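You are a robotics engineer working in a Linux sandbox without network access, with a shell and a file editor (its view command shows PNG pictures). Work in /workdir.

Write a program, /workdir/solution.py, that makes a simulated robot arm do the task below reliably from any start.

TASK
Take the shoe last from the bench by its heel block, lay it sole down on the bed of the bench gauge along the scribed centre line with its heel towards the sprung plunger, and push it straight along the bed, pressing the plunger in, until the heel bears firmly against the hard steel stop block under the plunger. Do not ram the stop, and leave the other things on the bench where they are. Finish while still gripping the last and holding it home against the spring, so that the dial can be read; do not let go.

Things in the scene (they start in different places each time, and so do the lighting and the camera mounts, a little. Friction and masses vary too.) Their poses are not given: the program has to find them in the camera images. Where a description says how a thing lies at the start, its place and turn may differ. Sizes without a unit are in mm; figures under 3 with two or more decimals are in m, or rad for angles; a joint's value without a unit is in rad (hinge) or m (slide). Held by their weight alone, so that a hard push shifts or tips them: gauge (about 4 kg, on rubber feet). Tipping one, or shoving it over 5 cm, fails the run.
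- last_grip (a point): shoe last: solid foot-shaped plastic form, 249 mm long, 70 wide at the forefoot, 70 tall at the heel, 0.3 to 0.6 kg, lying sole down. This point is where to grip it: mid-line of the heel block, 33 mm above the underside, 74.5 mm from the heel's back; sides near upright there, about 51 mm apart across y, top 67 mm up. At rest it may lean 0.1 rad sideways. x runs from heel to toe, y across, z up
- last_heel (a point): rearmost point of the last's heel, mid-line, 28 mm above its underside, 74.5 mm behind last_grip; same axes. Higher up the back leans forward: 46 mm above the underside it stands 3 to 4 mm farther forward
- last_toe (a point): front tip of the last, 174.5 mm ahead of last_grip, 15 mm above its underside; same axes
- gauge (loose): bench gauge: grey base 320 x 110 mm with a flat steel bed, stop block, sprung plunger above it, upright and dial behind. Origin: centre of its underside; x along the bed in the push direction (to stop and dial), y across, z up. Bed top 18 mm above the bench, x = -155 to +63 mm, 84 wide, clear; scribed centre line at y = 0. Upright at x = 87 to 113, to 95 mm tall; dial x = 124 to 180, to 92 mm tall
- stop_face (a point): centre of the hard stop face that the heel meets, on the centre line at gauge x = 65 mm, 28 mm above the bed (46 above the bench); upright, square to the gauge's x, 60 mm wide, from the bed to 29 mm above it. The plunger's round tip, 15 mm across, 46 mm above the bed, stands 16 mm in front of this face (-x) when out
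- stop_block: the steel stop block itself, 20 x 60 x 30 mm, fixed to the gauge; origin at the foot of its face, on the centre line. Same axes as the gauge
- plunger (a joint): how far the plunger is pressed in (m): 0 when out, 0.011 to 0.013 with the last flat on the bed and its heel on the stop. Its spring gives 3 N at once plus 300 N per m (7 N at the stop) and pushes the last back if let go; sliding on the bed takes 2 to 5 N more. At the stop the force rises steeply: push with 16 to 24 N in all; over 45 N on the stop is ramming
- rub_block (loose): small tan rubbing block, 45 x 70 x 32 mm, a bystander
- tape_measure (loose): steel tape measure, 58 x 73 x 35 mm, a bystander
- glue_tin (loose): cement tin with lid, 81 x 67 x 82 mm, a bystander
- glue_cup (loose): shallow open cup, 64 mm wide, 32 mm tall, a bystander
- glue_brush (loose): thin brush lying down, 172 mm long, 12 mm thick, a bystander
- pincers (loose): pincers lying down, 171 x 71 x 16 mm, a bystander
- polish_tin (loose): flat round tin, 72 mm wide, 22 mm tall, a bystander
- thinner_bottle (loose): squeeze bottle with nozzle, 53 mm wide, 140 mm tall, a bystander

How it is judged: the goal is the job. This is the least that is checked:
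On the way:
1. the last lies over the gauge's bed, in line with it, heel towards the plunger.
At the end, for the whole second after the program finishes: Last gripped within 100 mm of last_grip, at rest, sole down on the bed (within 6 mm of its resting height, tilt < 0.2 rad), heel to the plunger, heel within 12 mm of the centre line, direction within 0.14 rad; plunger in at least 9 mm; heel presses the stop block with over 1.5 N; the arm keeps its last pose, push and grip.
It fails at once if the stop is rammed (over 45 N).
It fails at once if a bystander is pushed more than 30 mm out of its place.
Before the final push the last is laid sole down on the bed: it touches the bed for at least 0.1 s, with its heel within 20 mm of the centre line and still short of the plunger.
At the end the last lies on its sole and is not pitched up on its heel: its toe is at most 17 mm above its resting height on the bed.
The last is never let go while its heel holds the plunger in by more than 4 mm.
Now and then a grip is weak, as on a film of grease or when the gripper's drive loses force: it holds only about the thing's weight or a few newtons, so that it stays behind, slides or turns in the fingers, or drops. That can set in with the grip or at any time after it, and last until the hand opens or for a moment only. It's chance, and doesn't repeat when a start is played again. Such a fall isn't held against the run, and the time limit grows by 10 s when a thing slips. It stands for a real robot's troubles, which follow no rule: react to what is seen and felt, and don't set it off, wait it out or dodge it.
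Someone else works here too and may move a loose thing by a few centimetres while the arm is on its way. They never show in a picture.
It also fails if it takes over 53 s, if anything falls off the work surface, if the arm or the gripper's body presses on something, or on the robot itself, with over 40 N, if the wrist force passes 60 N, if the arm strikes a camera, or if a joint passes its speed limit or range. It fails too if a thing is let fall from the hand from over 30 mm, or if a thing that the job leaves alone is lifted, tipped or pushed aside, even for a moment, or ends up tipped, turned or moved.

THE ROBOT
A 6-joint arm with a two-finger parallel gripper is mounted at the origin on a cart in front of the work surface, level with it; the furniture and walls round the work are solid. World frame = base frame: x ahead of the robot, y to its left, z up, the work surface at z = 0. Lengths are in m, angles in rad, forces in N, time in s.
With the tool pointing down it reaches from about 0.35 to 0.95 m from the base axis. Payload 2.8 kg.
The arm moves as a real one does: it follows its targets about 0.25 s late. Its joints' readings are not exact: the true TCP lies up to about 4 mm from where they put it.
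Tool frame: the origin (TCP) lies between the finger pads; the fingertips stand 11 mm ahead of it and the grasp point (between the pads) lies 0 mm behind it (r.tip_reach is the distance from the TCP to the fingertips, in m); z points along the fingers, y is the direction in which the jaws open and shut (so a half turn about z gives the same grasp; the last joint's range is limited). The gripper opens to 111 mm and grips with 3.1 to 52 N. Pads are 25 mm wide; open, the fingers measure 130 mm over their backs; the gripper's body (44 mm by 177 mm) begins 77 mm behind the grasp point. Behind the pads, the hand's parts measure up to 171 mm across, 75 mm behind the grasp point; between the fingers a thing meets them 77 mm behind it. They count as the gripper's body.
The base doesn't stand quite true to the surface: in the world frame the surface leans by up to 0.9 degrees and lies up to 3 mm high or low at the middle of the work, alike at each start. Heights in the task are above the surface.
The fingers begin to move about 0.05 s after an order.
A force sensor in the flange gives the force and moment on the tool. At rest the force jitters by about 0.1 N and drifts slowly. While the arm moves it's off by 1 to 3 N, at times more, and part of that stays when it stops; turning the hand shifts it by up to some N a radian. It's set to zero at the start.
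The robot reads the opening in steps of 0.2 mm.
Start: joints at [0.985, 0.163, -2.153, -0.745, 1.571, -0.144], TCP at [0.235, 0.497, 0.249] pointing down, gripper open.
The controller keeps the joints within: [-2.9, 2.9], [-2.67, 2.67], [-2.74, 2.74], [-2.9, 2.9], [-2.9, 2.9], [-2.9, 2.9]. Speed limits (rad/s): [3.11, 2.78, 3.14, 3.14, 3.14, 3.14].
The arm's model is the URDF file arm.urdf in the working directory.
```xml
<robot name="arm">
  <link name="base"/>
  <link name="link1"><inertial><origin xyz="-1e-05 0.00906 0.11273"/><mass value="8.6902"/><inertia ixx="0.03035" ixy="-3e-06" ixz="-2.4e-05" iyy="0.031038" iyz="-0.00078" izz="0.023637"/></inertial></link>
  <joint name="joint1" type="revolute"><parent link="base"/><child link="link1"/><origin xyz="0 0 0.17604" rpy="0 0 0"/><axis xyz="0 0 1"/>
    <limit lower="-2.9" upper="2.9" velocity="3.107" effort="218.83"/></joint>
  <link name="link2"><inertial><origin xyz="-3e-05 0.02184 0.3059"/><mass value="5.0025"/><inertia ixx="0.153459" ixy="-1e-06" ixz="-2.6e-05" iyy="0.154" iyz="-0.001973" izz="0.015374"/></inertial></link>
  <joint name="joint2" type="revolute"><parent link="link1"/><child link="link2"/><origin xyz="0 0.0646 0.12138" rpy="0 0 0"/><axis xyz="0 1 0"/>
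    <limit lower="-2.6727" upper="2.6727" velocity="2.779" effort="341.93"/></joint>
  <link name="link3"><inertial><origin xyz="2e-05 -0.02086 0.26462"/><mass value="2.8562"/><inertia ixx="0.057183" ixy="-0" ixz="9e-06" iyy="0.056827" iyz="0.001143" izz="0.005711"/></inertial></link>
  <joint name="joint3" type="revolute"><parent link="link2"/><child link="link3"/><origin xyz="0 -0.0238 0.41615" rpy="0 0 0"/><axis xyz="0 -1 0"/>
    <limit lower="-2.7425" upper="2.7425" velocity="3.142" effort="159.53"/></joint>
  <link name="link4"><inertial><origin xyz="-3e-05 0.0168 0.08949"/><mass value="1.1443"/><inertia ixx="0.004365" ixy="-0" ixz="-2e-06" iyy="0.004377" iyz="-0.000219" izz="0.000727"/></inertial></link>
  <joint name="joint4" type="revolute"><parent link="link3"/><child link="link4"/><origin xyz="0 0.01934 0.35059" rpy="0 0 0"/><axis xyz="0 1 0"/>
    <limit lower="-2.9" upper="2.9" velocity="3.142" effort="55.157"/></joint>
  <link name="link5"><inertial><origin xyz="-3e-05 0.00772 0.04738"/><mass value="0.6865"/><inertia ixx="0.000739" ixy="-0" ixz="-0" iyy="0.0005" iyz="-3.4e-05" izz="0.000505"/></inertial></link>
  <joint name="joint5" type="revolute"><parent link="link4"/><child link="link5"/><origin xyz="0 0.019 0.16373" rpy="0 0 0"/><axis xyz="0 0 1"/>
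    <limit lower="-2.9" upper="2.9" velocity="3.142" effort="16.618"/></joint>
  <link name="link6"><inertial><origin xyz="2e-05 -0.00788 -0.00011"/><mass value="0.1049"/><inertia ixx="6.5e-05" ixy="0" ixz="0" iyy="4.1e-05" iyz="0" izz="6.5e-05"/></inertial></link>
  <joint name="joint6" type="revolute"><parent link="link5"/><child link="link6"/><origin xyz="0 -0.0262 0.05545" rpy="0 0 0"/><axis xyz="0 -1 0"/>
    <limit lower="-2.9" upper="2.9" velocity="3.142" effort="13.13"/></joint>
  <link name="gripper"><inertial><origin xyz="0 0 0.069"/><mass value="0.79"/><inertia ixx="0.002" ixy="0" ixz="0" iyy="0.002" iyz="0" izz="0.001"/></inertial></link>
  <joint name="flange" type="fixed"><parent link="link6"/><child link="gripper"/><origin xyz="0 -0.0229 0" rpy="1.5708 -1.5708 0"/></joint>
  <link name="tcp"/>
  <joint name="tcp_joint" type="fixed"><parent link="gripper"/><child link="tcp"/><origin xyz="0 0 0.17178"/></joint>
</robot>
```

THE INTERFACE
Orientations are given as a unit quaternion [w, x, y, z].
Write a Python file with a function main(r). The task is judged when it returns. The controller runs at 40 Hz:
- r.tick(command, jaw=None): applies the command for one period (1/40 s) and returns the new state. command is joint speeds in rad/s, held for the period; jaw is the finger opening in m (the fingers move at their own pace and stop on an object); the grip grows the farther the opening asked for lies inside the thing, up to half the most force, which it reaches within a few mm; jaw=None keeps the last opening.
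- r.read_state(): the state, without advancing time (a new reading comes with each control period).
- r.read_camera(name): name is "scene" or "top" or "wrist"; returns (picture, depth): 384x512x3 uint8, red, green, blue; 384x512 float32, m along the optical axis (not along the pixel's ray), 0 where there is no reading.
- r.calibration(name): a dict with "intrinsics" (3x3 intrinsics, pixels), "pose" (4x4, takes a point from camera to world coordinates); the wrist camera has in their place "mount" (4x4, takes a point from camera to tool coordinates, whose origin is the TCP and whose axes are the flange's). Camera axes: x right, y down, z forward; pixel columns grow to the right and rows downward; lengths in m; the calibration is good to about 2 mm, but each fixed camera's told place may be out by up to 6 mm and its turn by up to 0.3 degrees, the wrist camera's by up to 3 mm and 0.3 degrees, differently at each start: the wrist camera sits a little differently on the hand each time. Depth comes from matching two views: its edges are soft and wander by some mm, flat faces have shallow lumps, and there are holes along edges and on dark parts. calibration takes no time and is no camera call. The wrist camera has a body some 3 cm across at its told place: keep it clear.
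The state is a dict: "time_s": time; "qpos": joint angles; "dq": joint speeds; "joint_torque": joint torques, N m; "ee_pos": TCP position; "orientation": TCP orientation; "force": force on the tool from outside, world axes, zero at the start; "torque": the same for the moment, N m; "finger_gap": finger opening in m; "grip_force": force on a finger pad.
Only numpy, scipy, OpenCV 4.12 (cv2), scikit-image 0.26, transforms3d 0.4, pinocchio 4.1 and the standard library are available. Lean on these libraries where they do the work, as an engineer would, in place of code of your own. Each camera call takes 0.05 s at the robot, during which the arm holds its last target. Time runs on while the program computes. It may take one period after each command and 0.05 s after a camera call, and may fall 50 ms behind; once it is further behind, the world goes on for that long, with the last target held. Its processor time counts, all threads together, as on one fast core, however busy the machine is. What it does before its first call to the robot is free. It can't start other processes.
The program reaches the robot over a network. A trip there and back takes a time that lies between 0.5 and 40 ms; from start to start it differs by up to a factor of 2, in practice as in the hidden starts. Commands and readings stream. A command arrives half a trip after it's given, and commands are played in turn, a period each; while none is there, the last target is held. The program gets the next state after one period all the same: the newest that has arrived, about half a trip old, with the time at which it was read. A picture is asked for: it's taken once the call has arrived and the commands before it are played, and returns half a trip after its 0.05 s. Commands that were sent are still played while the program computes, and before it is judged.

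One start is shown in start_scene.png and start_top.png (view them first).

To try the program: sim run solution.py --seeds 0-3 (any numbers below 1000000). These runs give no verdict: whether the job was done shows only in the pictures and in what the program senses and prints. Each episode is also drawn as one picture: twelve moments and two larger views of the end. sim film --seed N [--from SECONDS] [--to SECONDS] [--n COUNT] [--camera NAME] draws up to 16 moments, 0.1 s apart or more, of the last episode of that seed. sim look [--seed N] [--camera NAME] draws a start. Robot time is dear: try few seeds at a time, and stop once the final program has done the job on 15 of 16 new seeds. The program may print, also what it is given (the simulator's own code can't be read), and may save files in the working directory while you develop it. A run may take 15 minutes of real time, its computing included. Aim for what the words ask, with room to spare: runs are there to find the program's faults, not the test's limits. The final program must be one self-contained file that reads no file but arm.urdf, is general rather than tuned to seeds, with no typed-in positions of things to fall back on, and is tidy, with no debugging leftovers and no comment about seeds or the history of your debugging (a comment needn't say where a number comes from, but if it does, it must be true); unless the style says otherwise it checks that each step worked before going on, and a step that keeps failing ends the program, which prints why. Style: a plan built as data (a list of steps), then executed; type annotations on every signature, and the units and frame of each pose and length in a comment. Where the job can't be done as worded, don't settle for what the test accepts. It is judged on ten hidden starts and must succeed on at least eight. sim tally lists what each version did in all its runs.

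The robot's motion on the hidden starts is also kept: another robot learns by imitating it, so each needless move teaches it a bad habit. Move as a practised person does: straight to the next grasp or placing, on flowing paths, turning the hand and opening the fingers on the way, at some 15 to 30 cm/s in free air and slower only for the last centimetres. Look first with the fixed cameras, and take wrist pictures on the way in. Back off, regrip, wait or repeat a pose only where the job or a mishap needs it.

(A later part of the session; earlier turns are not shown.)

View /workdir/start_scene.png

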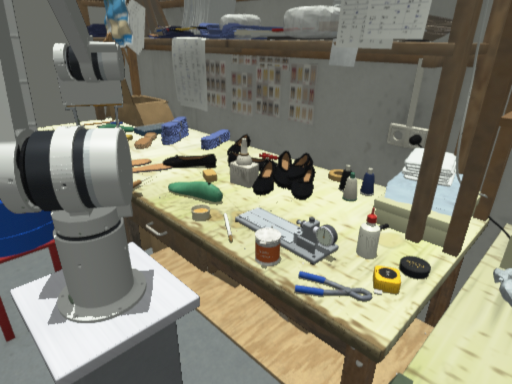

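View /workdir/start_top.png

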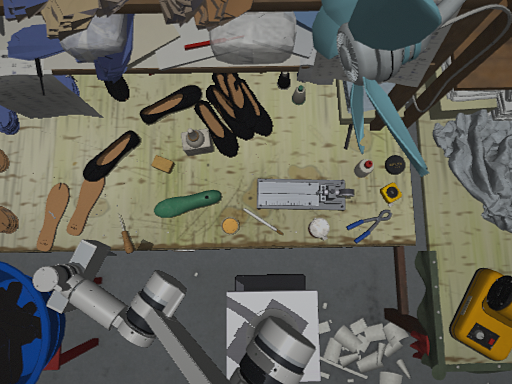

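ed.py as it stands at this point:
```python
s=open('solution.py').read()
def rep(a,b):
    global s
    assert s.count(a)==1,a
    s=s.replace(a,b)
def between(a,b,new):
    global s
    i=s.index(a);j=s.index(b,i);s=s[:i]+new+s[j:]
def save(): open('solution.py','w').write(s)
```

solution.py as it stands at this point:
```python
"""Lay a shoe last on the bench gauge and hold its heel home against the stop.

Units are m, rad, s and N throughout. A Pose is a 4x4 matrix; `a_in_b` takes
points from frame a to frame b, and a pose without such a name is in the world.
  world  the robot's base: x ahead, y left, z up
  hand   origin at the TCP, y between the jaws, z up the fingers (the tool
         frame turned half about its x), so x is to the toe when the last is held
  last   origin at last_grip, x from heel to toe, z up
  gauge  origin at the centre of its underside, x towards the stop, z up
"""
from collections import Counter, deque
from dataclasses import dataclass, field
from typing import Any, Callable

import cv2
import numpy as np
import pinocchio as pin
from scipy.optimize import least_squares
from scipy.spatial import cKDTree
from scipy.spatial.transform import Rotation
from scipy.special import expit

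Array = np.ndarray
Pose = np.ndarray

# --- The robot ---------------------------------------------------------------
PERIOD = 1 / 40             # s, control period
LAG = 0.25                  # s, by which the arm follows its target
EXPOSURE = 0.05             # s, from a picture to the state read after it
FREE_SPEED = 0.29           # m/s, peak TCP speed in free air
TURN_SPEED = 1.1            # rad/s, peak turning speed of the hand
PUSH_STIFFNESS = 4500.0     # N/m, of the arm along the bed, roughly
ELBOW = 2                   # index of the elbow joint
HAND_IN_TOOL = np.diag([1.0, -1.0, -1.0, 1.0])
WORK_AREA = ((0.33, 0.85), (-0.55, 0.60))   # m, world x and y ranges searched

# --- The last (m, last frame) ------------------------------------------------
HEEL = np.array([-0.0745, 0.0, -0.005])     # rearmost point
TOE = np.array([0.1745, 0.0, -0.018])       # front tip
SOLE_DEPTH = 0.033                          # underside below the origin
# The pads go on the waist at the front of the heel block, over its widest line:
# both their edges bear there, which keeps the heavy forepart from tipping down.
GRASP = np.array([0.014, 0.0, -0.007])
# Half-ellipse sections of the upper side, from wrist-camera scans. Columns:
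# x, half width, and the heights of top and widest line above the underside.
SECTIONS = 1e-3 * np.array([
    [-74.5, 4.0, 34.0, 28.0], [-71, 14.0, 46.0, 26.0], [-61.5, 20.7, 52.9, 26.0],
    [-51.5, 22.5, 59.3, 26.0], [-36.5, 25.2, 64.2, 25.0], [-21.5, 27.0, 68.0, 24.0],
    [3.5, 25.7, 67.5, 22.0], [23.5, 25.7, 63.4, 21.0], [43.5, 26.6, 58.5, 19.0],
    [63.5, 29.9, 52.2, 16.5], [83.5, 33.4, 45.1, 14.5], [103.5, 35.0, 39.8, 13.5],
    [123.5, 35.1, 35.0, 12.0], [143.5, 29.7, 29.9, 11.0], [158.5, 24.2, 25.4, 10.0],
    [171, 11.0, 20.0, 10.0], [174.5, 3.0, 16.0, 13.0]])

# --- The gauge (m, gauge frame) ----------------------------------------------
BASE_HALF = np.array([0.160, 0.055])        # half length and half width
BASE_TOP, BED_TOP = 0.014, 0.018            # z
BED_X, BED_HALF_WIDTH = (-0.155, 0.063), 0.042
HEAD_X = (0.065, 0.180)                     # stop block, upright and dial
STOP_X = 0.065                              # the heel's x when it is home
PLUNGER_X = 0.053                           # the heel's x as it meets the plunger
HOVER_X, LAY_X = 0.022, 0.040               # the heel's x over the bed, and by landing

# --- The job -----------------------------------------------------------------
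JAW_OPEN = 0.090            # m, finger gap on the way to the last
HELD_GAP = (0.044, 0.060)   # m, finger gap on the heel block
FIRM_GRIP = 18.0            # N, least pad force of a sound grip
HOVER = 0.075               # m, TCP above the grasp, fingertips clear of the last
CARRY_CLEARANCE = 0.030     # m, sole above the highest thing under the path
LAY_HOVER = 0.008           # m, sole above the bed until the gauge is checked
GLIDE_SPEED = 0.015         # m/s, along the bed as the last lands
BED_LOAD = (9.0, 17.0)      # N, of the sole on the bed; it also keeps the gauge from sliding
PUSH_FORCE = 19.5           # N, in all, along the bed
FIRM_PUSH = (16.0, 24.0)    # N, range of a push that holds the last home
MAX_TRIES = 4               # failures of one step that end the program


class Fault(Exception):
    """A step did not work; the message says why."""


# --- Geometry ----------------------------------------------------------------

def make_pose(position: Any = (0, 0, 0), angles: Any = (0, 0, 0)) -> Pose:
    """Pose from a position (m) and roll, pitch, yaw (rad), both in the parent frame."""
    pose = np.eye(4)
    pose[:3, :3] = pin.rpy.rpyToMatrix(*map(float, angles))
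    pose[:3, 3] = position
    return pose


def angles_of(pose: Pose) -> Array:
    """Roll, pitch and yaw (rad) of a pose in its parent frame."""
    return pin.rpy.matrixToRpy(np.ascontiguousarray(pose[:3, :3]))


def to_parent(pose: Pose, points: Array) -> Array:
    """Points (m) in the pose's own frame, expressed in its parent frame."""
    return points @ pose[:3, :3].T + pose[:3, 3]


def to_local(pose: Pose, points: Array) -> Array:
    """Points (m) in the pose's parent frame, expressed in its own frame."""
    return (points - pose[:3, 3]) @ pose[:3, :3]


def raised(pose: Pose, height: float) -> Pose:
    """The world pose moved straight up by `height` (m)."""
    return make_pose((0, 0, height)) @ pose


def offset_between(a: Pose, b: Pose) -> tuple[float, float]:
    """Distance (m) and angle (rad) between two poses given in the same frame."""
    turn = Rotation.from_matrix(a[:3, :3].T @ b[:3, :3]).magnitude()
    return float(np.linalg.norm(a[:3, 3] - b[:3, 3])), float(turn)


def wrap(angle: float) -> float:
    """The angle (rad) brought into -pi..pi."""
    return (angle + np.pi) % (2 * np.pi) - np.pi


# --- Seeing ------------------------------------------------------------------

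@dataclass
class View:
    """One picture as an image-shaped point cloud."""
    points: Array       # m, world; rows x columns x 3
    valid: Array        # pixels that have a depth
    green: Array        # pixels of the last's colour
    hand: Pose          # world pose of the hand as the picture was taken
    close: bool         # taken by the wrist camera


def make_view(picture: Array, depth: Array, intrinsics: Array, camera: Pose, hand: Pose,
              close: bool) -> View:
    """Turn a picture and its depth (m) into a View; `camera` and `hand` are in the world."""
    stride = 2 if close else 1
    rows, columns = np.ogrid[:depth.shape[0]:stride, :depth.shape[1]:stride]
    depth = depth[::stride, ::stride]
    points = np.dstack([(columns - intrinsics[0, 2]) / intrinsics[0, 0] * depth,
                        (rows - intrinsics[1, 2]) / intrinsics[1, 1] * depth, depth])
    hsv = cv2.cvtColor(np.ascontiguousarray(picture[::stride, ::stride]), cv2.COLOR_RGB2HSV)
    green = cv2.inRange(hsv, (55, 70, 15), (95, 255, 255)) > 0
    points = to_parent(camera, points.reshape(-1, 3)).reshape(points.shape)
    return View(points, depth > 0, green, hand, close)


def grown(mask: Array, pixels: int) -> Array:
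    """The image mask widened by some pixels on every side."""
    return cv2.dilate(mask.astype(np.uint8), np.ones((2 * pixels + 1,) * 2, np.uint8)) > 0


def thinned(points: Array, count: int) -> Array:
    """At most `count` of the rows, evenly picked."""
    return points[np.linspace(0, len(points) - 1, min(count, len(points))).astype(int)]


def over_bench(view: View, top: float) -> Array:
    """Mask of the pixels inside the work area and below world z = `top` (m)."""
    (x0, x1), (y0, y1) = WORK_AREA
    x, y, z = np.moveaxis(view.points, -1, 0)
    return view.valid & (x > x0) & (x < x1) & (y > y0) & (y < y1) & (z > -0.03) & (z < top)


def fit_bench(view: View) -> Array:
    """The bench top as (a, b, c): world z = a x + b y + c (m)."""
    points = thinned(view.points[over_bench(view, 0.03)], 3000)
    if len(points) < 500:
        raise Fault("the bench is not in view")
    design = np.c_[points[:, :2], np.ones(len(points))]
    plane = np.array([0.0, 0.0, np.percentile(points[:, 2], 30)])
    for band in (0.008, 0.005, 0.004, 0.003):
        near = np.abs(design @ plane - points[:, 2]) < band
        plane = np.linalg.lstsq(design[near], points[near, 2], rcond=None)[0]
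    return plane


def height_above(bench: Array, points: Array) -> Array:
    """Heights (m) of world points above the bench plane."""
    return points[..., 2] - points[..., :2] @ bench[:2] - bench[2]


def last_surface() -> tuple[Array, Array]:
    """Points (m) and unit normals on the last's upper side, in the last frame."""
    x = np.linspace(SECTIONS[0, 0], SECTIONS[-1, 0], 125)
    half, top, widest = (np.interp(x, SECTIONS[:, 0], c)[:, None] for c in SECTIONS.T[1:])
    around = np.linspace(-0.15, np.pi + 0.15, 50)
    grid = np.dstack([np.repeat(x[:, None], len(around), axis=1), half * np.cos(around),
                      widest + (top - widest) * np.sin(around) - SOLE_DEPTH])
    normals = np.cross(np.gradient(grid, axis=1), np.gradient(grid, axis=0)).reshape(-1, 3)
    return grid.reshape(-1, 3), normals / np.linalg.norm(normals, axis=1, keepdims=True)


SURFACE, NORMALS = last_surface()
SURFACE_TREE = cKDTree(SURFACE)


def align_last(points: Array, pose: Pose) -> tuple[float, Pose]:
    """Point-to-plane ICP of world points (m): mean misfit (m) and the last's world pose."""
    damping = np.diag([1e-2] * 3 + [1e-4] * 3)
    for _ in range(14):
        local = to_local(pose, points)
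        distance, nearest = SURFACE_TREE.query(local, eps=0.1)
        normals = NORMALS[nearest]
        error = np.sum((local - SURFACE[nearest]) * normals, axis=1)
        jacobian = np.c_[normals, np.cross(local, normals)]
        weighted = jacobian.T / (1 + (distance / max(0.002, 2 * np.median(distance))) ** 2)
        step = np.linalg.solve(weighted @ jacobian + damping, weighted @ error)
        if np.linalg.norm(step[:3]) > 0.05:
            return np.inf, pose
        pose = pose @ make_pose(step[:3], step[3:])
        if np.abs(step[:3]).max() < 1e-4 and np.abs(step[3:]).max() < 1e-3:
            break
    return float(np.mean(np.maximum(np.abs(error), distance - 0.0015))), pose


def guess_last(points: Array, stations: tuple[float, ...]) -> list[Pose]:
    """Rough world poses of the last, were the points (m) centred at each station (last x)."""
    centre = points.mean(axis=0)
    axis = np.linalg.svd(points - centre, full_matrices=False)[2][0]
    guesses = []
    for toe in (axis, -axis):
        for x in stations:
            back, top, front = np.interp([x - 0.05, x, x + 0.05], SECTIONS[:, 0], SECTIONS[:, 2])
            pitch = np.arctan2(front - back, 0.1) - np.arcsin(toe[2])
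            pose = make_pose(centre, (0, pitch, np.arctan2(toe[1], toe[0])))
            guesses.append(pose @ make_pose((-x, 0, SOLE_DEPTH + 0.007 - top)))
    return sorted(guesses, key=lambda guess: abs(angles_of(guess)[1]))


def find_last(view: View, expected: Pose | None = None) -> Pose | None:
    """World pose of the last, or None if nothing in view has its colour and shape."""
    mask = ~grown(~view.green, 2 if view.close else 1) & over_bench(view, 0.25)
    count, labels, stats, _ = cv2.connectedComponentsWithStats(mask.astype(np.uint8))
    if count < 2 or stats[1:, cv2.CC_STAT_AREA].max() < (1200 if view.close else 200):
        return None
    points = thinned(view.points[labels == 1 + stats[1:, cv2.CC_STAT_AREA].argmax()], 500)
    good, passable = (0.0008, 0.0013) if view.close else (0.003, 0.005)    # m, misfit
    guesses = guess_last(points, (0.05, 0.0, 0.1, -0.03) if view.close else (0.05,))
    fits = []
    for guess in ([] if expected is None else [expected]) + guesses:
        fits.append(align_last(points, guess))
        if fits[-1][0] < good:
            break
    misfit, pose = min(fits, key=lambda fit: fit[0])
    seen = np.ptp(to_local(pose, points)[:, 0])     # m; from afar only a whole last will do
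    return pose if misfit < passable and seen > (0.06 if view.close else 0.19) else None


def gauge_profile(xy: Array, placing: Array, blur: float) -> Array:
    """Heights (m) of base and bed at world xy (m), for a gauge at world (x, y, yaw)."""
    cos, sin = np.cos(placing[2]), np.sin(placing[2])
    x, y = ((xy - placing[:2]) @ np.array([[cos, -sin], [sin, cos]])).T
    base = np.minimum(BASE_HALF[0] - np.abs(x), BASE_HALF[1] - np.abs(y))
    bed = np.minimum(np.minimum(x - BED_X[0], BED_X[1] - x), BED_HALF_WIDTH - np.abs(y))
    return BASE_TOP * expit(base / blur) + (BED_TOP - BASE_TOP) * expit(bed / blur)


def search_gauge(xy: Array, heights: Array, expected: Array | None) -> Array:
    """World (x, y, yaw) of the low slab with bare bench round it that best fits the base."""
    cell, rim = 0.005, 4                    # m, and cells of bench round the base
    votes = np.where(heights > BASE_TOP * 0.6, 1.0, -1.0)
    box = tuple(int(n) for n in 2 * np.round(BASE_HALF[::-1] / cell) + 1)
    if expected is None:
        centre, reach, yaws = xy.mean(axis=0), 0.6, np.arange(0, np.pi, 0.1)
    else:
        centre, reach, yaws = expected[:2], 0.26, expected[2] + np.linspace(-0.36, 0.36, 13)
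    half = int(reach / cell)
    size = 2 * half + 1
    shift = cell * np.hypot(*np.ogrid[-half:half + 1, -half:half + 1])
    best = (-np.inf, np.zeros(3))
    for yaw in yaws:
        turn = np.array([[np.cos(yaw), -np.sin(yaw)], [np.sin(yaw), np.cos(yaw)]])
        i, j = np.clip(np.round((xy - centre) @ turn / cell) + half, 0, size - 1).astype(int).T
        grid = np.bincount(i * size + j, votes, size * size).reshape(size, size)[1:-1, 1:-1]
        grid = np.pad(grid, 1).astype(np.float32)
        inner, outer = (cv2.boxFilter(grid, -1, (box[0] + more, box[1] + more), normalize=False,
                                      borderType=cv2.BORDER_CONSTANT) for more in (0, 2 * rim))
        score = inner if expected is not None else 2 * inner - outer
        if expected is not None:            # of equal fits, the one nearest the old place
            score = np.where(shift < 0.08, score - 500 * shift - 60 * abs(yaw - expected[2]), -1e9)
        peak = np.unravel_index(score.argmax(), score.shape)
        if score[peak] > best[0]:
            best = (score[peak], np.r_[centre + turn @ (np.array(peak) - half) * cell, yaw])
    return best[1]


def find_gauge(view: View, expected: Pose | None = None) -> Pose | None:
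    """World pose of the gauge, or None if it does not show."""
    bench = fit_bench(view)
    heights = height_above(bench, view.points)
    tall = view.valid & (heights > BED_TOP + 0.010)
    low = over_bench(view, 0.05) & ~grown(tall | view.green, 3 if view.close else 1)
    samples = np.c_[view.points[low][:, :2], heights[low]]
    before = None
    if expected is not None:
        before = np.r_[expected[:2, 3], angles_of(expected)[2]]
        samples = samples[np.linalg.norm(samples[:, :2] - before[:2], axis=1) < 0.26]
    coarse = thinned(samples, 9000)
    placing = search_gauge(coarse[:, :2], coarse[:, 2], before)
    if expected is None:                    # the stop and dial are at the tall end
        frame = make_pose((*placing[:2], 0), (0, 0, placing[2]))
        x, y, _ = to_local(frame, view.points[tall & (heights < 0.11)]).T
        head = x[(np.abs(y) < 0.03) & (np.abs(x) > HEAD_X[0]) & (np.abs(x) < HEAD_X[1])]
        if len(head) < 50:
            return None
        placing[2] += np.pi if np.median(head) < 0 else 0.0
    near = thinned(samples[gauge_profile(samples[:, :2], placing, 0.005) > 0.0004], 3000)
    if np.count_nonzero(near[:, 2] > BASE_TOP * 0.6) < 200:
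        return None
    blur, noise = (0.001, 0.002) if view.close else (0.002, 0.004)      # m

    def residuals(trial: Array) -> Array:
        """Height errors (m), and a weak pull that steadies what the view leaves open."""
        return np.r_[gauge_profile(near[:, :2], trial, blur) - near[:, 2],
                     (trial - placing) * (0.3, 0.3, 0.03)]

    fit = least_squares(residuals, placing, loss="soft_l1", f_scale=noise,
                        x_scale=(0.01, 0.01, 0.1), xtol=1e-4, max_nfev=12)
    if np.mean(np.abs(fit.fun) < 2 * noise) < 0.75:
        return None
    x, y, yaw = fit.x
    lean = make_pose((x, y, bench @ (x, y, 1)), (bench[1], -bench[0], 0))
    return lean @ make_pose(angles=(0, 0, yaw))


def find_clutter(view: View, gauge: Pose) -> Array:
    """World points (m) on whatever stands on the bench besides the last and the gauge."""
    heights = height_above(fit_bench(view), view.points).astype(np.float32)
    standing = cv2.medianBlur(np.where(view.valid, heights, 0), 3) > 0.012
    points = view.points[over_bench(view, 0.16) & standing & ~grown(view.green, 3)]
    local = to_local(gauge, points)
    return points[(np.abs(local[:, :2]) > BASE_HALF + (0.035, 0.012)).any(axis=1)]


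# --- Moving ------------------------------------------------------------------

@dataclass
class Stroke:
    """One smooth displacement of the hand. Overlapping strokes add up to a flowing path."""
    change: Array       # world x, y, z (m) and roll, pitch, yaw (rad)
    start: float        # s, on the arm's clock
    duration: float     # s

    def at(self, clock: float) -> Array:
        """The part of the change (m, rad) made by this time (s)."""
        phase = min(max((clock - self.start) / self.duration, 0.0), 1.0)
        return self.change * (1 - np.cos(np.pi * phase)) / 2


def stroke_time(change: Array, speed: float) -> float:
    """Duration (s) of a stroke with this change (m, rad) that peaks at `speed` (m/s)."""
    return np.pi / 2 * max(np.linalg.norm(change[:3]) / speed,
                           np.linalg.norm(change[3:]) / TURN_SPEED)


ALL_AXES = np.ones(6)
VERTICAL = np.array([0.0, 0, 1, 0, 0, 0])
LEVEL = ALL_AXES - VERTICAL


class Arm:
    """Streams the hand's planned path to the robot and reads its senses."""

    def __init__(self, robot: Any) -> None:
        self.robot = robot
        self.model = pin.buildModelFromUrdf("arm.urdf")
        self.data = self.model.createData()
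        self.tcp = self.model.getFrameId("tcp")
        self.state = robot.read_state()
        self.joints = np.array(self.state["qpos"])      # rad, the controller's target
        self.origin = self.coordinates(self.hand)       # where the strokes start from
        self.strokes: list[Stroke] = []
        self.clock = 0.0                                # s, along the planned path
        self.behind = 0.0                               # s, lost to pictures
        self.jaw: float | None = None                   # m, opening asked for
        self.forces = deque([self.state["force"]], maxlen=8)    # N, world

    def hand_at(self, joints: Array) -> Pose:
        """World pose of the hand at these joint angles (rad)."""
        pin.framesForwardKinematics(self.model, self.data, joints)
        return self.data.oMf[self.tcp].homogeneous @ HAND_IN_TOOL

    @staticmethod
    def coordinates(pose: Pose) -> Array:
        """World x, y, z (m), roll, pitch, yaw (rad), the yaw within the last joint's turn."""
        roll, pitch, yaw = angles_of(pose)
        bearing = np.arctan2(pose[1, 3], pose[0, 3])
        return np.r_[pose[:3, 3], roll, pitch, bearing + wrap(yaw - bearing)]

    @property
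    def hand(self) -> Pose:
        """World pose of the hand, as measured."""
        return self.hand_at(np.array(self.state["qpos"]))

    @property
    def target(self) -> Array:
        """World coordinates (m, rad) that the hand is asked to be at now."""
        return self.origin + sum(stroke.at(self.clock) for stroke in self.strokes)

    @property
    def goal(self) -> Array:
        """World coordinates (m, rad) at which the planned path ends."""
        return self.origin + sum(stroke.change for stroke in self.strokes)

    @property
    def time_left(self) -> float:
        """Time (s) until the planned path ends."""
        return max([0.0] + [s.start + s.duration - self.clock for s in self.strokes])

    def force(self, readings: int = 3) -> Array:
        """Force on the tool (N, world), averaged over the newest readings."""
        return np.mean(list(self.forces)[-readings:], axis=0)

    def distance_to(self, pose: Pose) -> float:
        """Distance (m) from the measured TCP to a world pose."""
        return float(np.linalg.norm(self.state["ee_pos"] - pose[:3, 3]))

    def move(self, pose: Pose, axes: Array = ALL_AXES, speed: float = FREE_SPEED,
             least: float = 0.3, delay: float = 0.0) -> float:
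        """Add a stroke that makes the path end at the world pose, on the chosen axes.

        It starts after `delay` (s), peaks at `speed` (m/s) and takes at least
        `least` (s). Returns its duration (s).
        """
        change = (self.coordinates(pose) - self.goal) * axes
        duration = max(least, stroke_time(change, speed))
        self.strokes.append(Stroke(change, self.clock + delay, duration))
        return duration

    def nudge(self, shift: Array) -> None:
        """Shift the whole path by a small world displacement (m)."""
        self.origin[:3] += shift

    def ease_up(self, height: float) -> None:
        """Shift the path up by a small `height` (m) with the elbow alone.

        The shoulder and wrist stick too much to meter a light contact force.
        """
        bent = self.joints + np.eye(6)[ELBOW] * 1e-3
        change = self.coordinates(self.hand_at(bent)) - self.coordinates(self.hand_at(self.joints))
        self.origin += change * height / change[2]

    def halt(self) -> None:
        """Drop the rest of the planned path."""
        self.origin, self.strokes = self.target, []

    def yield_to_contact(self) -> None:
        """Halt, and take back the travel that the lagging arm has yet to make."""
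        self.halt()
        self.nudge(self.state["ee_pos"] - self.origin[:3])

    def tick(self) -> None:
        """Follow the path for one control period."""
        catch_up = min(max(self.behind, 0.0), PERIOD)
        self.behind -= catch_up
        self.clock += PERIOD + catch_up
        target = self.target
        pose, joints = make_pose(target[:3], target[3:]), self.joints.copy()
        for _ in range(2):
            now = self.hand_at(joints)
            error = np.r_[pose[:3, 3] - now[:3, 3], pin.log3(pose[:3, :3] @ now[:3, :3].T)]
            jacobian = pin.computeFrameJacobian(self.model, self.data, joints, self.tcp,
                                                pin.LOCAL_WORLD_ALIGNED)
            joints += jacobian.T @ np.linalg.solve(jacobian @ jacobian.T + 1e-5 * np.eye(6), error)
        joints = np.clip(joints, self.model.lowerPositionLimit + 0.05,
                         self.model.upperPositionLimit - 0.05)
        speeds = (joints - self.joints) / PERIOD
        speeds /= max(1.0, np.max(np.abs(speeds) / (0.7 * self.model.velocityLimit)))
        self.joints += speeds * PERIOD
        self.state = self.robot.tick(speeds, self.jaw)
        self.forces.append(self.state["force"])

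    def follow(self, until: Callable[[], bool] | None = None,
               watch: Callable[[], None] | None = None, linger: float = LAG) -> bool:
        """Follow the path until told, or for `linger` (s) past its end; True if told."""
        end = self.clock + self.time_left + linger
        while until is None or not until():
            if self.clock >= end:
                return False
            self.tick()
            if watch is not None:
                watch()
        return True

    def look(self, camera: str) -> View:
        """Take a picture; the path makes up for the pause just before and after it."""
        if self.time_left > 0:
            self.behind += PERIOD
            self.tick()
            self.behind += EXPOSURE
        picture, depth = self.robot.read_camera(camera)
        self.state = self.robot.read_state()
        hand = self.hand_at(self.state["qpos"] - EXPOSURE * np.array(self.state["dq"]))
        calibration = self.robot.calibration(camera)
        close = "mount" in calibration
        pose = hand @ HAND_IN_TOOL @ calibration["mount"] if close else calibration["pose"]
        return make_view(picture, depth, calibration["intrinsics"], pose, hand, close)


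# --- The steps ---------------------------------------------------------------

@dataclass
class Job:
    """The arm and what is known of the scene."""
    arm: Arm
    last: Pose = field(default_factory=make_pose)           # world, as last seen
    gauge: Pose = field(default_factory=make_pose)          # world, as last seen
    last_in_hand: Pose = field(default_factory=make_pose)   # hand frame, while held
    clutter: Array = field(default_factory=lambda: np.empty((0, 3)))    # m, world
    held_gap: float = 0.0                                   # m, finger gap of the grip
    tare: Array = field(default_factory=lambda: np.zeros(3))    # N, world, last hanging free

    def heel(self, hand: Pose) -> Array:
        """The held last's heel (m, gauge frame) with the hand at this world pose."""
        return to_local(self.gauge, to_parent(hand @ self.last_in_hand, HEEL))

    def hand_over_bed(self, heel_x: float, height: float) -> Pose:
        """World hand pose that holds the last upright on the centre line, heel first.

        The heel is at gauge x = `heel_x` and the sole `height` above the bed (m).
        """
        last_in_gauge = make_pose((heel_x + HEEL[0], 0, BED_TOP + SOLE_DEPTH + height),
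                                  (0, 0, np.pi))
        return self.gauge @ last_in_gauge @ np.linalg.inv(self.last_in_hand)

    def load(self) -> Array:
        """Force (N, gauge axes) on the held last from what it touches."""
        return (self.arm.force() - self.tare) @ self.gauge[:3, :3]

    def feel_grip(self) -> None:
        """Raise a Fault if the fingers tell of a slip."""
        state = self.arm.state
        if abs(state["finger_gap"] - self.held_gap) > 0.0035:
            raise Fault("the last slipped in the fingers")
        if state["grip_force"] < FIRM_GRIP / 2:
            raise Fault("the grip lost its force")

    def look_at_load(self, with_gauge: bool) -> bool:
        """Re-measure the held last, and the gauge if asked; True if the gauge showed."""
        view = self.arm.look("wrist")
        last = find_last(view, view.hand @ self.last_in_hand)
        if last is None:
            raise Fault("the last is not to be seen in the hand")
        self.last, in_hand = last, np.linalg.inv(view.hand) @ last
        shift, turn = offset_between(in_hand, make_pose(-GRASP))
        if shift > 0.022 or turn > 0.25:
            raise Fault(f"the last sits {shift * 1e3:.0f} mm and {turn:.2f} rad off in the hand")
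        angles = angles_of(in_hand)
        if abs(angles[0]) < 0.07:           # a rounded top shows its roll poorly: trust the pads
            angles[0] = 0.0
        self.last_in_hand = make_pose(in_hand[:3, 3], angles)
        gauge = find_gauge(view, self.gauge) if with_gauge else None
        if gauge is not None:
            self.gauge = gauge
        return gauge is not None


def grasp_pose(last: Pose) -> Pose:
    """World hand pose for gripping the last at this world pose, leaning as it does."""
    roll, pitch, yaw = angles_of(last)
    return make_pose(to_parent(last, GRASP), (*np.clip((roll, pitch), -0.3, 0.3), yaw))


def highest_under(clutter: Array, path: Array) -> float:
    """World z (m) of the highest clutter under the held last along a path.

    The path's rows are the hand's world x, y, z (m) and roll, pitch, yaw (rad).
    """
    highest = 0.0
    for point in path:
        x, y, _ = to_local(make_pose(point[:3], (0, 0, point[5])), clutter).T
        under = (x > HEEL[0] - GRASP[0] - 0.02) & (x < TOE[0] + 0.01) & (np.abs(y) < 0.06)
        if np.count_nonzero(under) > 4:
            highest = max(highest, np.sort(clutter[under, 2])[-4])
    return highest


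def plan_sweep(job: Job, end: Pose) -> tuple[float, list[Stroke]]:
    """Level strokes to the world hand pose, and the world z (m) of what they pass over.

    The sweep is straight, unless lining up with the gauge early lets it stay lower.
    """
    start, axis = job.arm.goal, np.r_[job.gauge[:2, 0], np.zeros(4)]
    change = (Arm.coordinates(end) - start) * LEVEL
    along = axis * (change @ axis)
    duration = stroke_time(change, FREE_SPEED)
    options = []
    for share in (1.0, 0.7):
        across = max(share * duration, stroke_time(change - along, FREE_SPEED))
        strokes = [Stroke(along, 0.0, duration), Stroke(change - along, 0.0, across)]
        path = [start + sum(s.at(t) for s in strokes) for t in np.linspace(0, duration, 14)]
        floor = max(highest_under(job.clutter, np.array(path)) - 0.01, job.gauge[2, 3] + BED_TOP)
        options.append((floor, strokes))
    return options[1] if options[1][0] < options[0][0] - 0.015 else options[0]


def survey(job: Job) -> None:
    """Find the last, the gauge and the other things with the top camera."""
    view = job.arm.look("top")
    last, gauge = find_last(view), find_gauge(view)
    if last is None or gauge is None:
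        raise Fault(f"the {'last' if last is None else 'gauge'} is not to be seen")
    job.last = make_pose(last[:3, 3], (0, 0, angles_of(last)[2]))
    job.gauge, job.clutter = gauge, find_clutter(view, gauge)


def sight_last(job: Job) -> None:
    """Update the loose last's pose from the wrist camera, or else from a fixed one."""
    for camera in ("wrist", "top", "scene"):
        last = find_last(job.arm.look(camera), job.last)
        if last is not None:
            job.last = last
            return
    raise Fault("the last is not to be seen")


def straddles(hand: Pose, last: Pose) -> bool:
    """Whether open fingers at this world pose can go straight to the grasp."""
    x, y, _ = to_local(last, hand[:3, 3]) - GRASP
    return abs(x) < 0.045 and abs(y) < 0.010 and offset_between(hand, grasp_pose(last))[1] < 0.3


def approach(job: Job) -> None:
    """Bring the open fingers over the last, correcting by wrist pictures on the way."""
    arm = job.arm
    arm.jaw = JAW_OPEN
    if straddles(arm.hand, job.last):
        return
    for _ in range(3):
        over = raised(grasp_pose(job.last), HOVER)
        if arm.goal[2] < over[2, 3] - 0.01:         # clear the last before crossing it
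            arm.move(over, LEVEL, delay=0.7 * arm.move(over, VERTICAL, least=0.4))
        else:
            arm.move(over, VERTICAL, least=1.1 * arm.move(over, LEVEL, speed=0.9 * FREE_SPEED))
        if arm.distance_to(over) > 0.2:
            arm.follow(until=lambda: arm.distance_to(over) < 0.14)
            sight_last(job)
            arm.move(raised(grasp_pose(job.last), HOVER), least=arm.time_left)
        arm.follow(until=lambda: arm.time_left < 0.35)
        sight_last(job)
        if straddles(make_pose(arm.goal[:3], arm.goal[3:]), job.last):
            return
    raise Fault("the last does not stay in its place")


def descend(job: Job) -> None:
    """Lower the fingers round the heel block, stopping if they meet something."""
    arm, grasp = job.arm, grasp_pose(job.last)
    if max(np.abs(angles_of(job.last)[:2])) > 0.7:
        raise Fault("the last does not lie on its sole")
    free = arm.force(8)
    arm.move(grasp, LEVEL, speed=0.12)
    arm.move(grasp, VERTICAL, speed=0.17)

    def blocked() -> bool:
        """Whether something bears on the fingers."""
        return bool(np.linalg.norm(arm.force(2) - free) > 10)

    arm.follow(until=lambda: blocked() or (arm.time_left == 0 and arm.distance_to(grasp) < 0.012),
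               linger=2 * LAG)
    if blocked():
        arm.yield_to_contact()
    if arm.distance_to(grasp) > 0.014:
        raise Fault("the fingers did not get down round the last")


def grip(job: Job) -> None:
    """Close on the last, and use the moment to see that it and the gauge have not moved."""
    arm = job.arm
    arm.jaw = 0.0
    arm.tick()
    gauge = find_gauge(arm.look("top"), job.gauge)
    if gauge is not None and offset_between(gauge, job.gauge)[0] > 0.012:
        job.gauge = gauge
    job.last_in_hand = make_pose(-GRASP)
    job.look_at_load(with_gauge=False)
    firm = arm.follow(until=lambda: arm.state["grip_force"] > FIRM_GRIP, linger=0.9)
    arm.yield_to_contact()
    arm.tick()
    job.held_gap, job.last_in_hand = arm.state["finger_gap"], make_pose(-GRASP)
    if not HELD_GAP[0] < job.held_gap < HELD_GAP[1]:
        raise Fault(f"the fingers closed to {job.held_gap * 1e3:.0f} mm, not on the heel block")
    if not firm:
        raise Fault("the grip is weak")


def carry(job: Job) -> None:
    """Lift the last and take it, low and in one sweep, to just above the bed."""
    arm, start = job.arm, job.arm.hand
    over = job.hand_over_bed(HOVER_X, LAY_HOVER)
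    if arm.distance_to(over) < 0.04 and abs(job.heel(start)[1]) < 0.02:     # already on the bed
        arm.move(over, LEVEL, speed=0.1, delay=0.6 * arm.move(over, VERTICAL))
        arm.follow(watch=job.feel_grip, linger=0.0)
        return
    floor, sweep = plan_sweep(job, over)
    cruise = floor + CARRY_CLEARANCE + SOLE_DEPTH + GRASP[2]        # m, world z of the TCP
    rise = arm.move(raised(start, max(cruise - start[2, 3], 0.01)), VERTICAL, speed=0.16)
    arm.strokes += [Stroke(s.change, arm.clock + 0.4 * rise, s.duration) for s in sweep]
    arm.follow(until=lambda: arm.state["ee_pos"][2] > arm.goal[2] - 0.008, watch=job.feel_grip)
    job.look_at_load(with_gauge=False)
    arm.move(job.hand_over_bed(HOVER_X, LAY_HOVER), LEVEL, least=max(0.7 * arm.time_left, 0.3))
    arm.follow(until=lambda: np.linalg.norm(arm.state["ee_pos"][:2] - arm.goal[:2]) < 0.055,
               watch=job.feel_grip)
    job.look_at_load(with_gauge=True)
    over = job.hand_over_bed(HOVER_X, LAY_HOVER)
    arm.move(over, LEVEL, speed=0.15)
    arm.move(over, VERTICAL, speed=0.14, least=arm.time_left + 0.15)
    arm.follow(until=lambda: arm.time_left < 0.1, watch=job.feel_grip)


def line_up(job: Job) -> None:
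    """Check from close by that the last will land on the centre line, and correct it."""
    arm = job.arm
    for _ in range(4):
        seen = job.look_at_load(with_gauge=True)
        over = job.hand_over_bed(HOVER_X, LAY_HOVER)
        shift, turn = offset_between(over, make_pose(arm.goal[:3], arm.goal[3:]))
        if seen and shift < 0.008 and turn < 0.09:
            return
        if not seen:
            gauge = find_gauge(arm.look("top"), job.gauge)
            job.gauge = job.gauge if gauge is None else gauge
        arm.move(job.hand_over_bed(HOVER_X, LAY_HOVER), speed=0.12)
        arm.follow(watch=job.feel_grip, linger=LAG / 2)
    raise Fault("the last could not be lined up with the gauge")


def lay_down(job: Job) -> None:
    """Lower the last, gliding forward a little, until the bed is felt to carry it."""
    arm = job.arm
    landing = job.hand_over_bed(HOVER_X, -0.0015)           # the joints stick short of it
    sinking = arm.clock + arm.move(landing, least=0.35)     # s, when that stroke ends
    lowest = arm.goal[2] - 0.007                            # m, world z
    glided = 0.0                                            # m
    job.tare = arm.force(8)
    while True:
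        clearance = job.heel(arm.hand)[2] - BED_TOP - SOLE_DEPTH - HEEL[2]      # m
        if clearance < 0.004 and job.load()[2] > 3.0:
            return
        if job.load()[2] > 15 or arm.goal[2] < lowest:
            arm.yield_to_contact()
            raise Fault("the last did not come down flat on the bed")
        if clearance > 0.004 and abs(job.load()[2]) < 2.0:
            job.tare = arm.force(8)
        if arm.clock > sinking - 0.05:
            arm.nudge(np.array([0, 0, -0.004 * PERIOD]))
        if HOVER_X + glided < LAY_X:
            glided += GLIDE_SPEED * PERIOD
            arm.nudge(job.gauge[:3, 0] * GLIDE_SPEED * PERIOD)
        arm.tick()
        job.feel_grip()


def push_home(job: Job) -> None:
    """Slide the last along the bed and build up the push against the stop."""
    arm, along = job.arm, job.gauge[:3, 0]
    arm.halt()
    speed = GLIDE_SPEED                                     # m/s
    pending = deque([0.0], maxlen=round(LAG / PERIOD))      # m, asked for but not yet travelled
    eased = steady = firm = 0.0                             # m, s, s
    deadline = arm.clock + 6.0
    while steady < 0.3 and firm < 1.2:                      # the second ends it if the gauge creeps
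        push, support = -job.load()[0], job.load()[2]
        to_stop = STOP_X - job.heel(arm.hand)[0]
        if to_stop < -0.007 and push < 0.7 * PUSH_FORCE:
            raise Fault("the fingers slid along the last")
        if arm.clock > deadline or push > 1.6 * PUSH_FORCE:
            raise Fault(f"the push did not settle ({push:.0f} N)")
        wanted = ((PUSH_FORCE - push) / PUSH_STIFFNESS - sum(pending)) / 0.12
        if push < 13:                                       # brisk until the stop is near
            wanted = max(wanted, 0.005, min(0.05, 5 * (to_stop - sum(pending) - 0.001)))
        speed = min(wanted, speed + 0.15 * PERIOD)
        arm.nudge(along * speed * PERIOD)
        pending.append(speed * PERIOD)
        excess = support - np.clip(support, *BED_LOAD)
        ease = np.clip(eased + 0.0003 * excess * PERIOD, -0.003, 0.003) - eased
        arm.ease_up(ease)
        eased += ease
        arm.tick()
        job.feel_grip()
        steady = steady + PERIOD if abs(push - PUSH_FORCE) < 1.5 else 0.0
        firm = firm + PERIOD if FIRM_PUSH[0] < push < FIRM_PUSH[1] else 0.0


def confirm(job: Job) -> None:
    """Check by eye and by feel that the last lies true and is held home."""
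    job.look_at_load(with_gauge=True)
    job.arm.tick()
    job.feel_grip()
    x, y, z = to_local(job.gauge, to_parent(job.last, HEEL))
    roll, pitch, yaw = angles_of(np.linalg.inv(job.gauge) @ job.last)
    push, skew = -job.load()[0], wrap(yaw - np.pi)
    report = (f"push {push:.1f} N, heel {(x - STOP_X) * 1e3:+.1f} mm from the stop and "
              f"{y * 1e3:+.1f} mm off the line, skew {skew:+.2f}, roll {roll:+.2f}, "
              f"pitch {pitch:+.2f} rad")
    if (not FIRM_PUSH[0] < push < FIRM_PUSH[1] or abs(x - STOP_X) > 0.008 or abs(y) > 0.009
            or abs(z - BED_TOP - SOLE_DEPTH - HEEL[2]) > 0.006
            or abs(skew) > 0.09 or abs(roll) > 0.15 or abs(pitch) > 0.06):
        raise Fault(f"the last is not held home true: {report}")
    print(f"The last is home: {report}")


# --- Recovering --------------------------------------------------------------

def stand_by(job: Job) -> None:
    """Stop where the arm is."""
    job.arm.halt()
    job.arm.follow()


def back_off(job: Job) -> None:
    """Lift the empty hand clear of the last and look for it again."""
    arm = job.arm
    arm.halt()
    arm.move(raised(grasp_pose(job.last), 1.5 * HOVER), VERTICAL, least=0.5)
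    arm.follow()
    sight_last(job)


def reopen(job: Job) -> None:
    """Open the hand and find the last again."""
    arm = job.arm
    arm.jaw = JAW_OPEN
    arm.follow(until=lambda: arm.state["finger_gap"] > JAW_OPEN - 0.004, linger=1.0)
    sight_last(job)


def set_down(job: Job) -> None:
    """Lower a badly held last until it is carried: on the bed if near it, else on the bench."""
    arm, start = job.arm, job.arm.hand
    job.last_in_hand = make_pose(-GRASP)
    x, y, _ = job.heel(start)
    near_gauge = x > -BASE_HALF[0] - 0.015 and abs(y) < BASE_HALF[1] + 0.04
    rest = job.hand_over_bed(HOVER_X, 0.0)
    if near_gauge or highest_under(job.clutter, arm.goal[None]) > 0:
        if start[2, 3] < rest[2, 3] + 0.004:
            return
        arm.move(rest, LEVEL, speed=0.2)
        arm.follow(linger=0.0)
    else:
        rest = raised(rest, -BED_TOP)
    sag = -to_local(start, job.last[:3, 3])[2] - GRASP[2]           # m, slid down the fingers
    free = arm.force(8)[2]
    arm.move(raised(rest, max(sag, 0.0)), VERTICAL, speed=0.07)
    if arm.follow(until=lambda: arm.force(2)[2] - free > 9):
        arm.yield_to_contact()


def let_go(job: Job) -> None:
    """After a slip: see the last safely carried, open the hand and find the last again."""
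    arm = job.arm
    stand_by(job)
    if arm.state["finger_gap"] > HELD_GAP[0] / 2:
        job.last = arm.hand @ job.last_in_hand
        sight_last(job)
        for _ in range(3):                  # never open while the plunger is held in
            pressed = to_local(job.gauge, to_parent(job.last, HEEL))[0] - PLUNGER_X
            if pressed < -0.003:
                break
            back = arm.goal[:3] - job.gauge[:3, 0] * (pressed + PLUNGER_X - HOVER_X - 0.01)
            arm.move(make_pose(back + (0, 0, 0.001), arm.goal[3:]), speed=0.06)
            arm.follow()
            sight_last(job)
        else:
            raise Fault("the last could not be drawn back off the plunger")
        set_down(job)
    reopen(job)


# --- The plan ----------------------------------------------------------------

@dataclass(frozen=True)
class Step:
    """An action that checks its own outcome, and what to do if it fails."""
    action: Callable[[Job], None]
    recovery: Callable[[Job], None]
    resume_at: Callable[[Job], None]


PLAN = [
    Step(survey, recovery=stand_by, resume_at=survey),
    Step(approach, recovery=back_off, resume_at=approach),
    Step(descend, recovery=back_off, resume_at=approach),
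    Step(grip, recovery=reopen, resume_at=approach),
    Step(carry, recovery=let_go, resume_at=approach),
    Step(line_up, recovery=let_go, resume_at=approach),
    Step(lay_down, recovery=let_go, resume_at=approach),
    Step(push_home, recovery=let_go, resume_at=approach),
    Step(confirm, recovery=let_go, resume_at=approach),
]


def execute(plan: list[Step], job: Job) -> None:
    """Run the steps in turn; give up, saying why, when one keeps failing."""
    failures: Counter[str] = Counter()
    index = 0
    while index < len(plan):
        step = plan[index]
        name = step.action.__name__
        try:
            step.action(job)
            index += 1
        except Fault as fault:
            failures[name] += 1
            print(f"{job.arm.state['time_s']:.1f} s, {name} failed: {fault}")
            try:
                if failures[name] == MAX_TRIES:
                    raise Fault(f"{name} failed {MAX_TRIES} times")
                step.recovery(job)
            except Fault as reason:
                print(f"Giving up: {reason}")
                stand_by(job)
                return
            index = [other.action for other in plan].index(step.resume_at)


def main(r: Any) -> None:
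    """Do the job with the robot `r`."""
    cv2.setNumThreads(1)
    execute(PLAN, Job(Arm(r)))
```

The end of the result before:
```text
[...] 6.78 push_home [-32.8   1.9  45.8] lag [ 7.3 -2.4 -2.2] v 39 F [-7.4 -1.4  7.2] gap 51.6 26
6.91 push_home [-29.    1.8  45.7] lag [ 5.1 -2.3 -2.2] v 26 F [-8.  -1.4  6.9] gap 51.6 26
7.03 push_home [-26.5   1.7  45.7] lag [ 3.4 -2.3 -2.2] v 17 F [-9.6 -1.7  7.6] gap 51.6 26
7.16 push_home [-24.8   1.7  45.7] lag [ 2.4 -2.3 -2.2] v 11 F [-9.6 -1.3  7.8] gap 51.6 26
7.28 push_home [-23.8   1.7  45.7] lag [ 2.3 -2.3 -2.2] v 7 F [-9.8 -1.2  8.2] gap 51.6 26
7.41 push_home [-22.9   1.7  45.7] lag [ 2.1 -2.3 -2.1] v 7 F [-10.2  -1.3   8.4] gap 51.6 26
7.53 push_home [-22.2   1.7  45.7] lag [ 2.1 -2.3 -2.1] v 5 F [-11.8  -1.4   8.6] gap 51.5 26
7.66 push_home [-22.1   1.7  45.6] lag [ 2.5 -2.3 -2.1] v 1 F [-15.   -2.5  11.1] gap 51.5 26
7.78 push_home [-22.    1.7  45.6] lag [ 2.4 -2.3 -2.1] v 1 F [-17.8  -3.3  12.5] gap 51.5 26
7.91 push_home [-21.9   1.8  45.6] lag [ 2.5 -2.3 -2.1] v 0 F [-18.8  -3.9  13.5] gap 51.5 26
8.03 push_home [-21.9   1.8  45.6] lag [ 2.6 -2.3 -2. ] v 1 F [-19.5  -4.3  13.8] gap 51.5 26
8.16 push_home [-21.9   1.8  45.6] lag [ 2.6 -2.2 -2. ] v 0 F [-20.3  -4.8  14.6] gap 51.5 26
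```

```bash
cd /workdir; python - <<'E'
from ed import *
between("        angles = angles_of(in_hand)\n","        self.last_in_hand = make_pose(in_hand",'''        angles, old_roll = angles_of(in_hand), angles_of(self.last_in_hand)[0]
        if abs(angles[0] - old_roll) < 0.09:    # a rounded top shows its roll only roughly
            angles[0] = old_roll
''')
rep("BED_LOAD = (9.0, 17.0)","BED_LOAD = (8.0, 20.0)")
rep("-0.003, 0.003) - eased","-0.003, 0.002) - eased")
save()
h=open('harness.txt').read()
h=h.replace("st=s.r.tick(c,jaw); _LOG","st=s.r.tick(c,jaw)\n        if s.weak: st=dict(st,grip_force=26.0 if st['finger_gap']>.03 else 0.)\n        _LOG")
h=h.replace("    def read_camera","    def read_state(s):\n        st=s.r.read_state()\n        return dict(st,grip_force=26.0) if s.weak else st\n    def read_camera")
h+='''
def mk(step,after,dur=99,depth=.0003,cond=lambda s:True):
    def f(s,jaw):
        st=s.r.read_state();t=st['time_s']
        if not s.done and s.step==step and t>s.t0+after and cond(s): s.weak=s.done=True;s.tw=t;print('   INJECT at',t)
        if s.weak and (jaw>.06 or t>s.tw+dur): s.weak=False
        return st['finger_gap']-depth if s.weak else jaw
    return f
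'''
open('harness.txt','w').write(h)
E
cat > inj.sh <<'E'
# name seed injection
(cat solution.py harness.txt; echo "INJECT=$3") > dev_$1.py; sim run dev_$1.py --seeds $2-$2 > out_$1.txt
E
bash inj.sh a 10 "mk('carry',0)" & bash inj.sh b 11 "mk('carry',1.2)" & bash inj.sh c 12 "mk('push_home',0.2)" & wait; cat out_[abc].txt
```

```text
seed 10: ran (13.37 s, 0.05 s of it while the program computed)
  peaks (forces smoothed over 0.04 s; joint_speed as a share of its limit): {'wrist_N': 22.15, 'joint_speed': 0.37}
  printed:
       0.06 survey last 477.4 241.2 36.8 | -0.102 0.043 1.994   inhand -127.1 -328.6 -212.2 | -0.103 0.042 0.865
       0.11 survey GAUGE 603.2 -73.5 1.0 | -0.005 0.004 -1.555
       1.68 approach last 475.0 234.9 35.0 | -0.124 0.001 2.000   inhand -111.4 -62.7 -132.6 | -0.117 0.002 0.284
       2.10 approach last 476.4 232.4 33.7 | -0.113 0.002 1.996   inhand -47.2 -2.9 -96.5 | -0.085 0.001 0.068
       2.97 grip GAUGE 603.6 -73.9 0.6 | -0.004 0.006 -1.547
       3.03 grip last 475.5 233.8 33.3 | -0.105 0.001 1.990   inhand -12.9 -2.2 3.6 | 0.001 -0.000 -0.006
       INJECT at 3.3583
       4.15 carry last 488.7 215.8 91.7 | -0.183 0.375 1.915   inhand -9.8 2.7 6.1 | -0.058 0.375 -0.001
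    4.2 s, carry failed: the last sits 5 mm and 0.38 rad off in the hand
       4.42 let_go last 504.4 173.1 93.5 | -0.139 0.390 1.851   inhand -10.1 2.9 6.3 | -0.046 0.391 -0.009
       7.71 let_go last 600.1 -19.7 51.1 | -0.121 0.004 1.603   inhand -12.1 3.5 3.8 | -0.122 0.007 0.016
       8.11 grip GAUGE 602.1 -72.1 1.0 | -0.005 0.005 -1.544
       8.18 grip last 600.0 -21.2 51.3 | -0.109 0.004 1.598   inhand -13.4 7.8 2.4 | -0.025 -0.002 0.004
       9.04 line_up last 596.1 -20.6 51.3 | -0.051 0.003 1.601   inhand -14.6 2.3 6.1 | 0.018 0.008 0.002
       9.04 line_up GAUGE 600.2 -75.4 0.6 | -0.009 -0.003 -1.552
       12.03 confirm last 602.8 -64.6 51.2 | 0.017 -0.003 1.589   inhand -13.5 2.4 5.9 | 0.017 0.006 -0.001
       12.03 confirm GAUGE 600.2 -75.4 0.8 | -0.008 -0.003 -1.552
    The last is home: push 19.3 N, heel -1.1 mm from the stop and +2.4 mm off the line, skew +0.00, roll +0.01, pitch -0.01 rad
    /workdir/data/run_1799226048.742.pkl
seed 10 drawn, picture: /workdir/pics/film_24_10.png
1 run
seed 11: ran (8.78 s, 0.05 s of it while the program computed)
  peaks (forces smoothed over 0.04 s; joint_speed as a share of its limit): {'wrist_N': 25.59, 'joint_speed': 0.48}
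  printed:
       0.07 survey last 407.3 269.8 30.1 | -0.007 0.021 1.045   inhand -131.2 -253.0 -218.8 | -0.007 0.019 -0.084
       0.12 survey GAUGE 518.3 -34.2 -6.4 | -0.008 0.003 -1.287
       1.45 approach last 410.6 266.5 34.3 | -0.110 0.003 1.075   inhand -53.4 -92.3 -130.8 | -0.108 0.008 0.001
       1.76 approach last 410.4 266.5 34.2 | -0.119 0.002 1.078   inhand -29.9 -34.5 -97.8 | -0.111 0.008 0.022
       2.63 grip GAUGE 518.5 -34.2 -6.3 | -0.009 0.003 -1.281
       2.72 grip last 409.3 268.5 34.2 | -0.129 0.003 1.084   inhand -8.2 3.6 5.6 | -0.015 -0.005 0.014
       3.65 carry last 421.4 260.2 72.4 | -0.149 -0.002 1.130   inhand -12.1 -0.4 5.4 | -0.023 0.008 -0.004
       INJECT at 4.2
       4.55 carry last 491.5 54.4 72.4 | -0.030 0.007 1.751   inhand -12.6 -0.4 5.6 | -0.021 0.010 -0.005
       4.55 carry GAUGE 528.5 -33.2 1.6 | -0.001 -0.004 -1.253
       4.96 line_up last 509.9 21.4 73.6 | -0.031 0.008 1.873   inhand -12.2 -0.4 5.5 | -0.026 0.012 -0.005
       4.96 line_up GAUGE 528.1 -33.5 1.7 | 0.000 -0.003 -1.265
       7.43 confirm last 526.0 -22.0 51.5 | -0.030 -0.003 1.881   inhand -11.5 -0.4 5.5 | -0.022 0.010 -0.003
       7.43 confirm GAUGE 527.0 -33.9 0.9 | -0.001 -0.003 -1.267
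    The last is home: push 20.3 N, heel -2.0 mm from the stop and +3.2 mm off the line, skew +0.01, roll -0.03, pitch -0.01 rad
    /workdir/data/run_1799226045.300.pkl
seed 11 drawn, picture: /workdir/pics/film_22_11.png
1 run
seed 12: ran (9.48 s, 0.05 s of it while the program computed)
  peaks (forces smoothed over 0.04 s; joint_speed as a share of its limit): {'wrist_N': 24.77, 'joint_speed': 0.37}
  printed:
       0.06 survey last 455.5 298.3 36.3 | 0.051 0.006 1.887   inhand -84.9 -284.3 -212.6 | 0.050 0.005 0.758
       0.11 survey GAUGE 575.4 -64.5 1.9 | -0.004 0.004 -1.476
       1.43 approach last 456.5 294.2 36.0 | -0.116 0.001 1.918   inhand -91.5 -77.3 -135.9 | -0.110 0.002 0.300
       1.75 approach last 454.8 293.4 37.0 | -0.087 -0.002 1.904   inhand -51.4 -17.8 -101.7 | -0.072 0.002 0.111
       2.59 grip GAUGE 576.3 -65.0 1.9 | 0.000 0.003 -1.466
       2.67 grip last 454.3 294.8 36.3 | -0.098 0.004 1.906   inhand -13.4 -2.5 3.7 | -0.017 0.006 0.001
       3.63 carry last 463.7 287.2 77.9 | -0.128 0.010 1.910   inhand -12.9 0.6 5.0 | -0.029 0.011 0.013
       4.80 carry last 551.5 28.4 77.9 | -0.022 -0.002 1.692   inhand -12.7 0.7 4.9 | -0.020 0.011 0.009
       4.80 carry GAUGE 578.9 -64.0 3.7 | -0.007 -0.003 -1.438
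       5.20 line_up last 571.9 -10.2 79.3 | -0.003 -0.004 1.679   inhand -14.2 0.9 5.1 | -0.001 0.009 0.001
       5.20 line_up GAUGE 577.7 -62.4 3.4 | -0.007 -0.003 -1.440
       INJECT at 5.95
       8.14 confirm last 579.7 -51.8 54.1 | -0.025 -0.002 1.712   inhand -12.6 0.6 5.0 | -0.021 0.006 0.008
       8.14 confirm GAUGE 576.4 -62.6 3.4 | -0.008 -0.004 -1.452
    The last is home: push 19.3 N, heel -0.6 mm from the stop and +6.0 mm off the line, skew +0.02, roll -0.03, pitch -0.01 rad
    /workdir/data/run_1799226043.247.pkl
seed 12 drawn, picture: /workdir/pics/film_23_12.png
1 run
```

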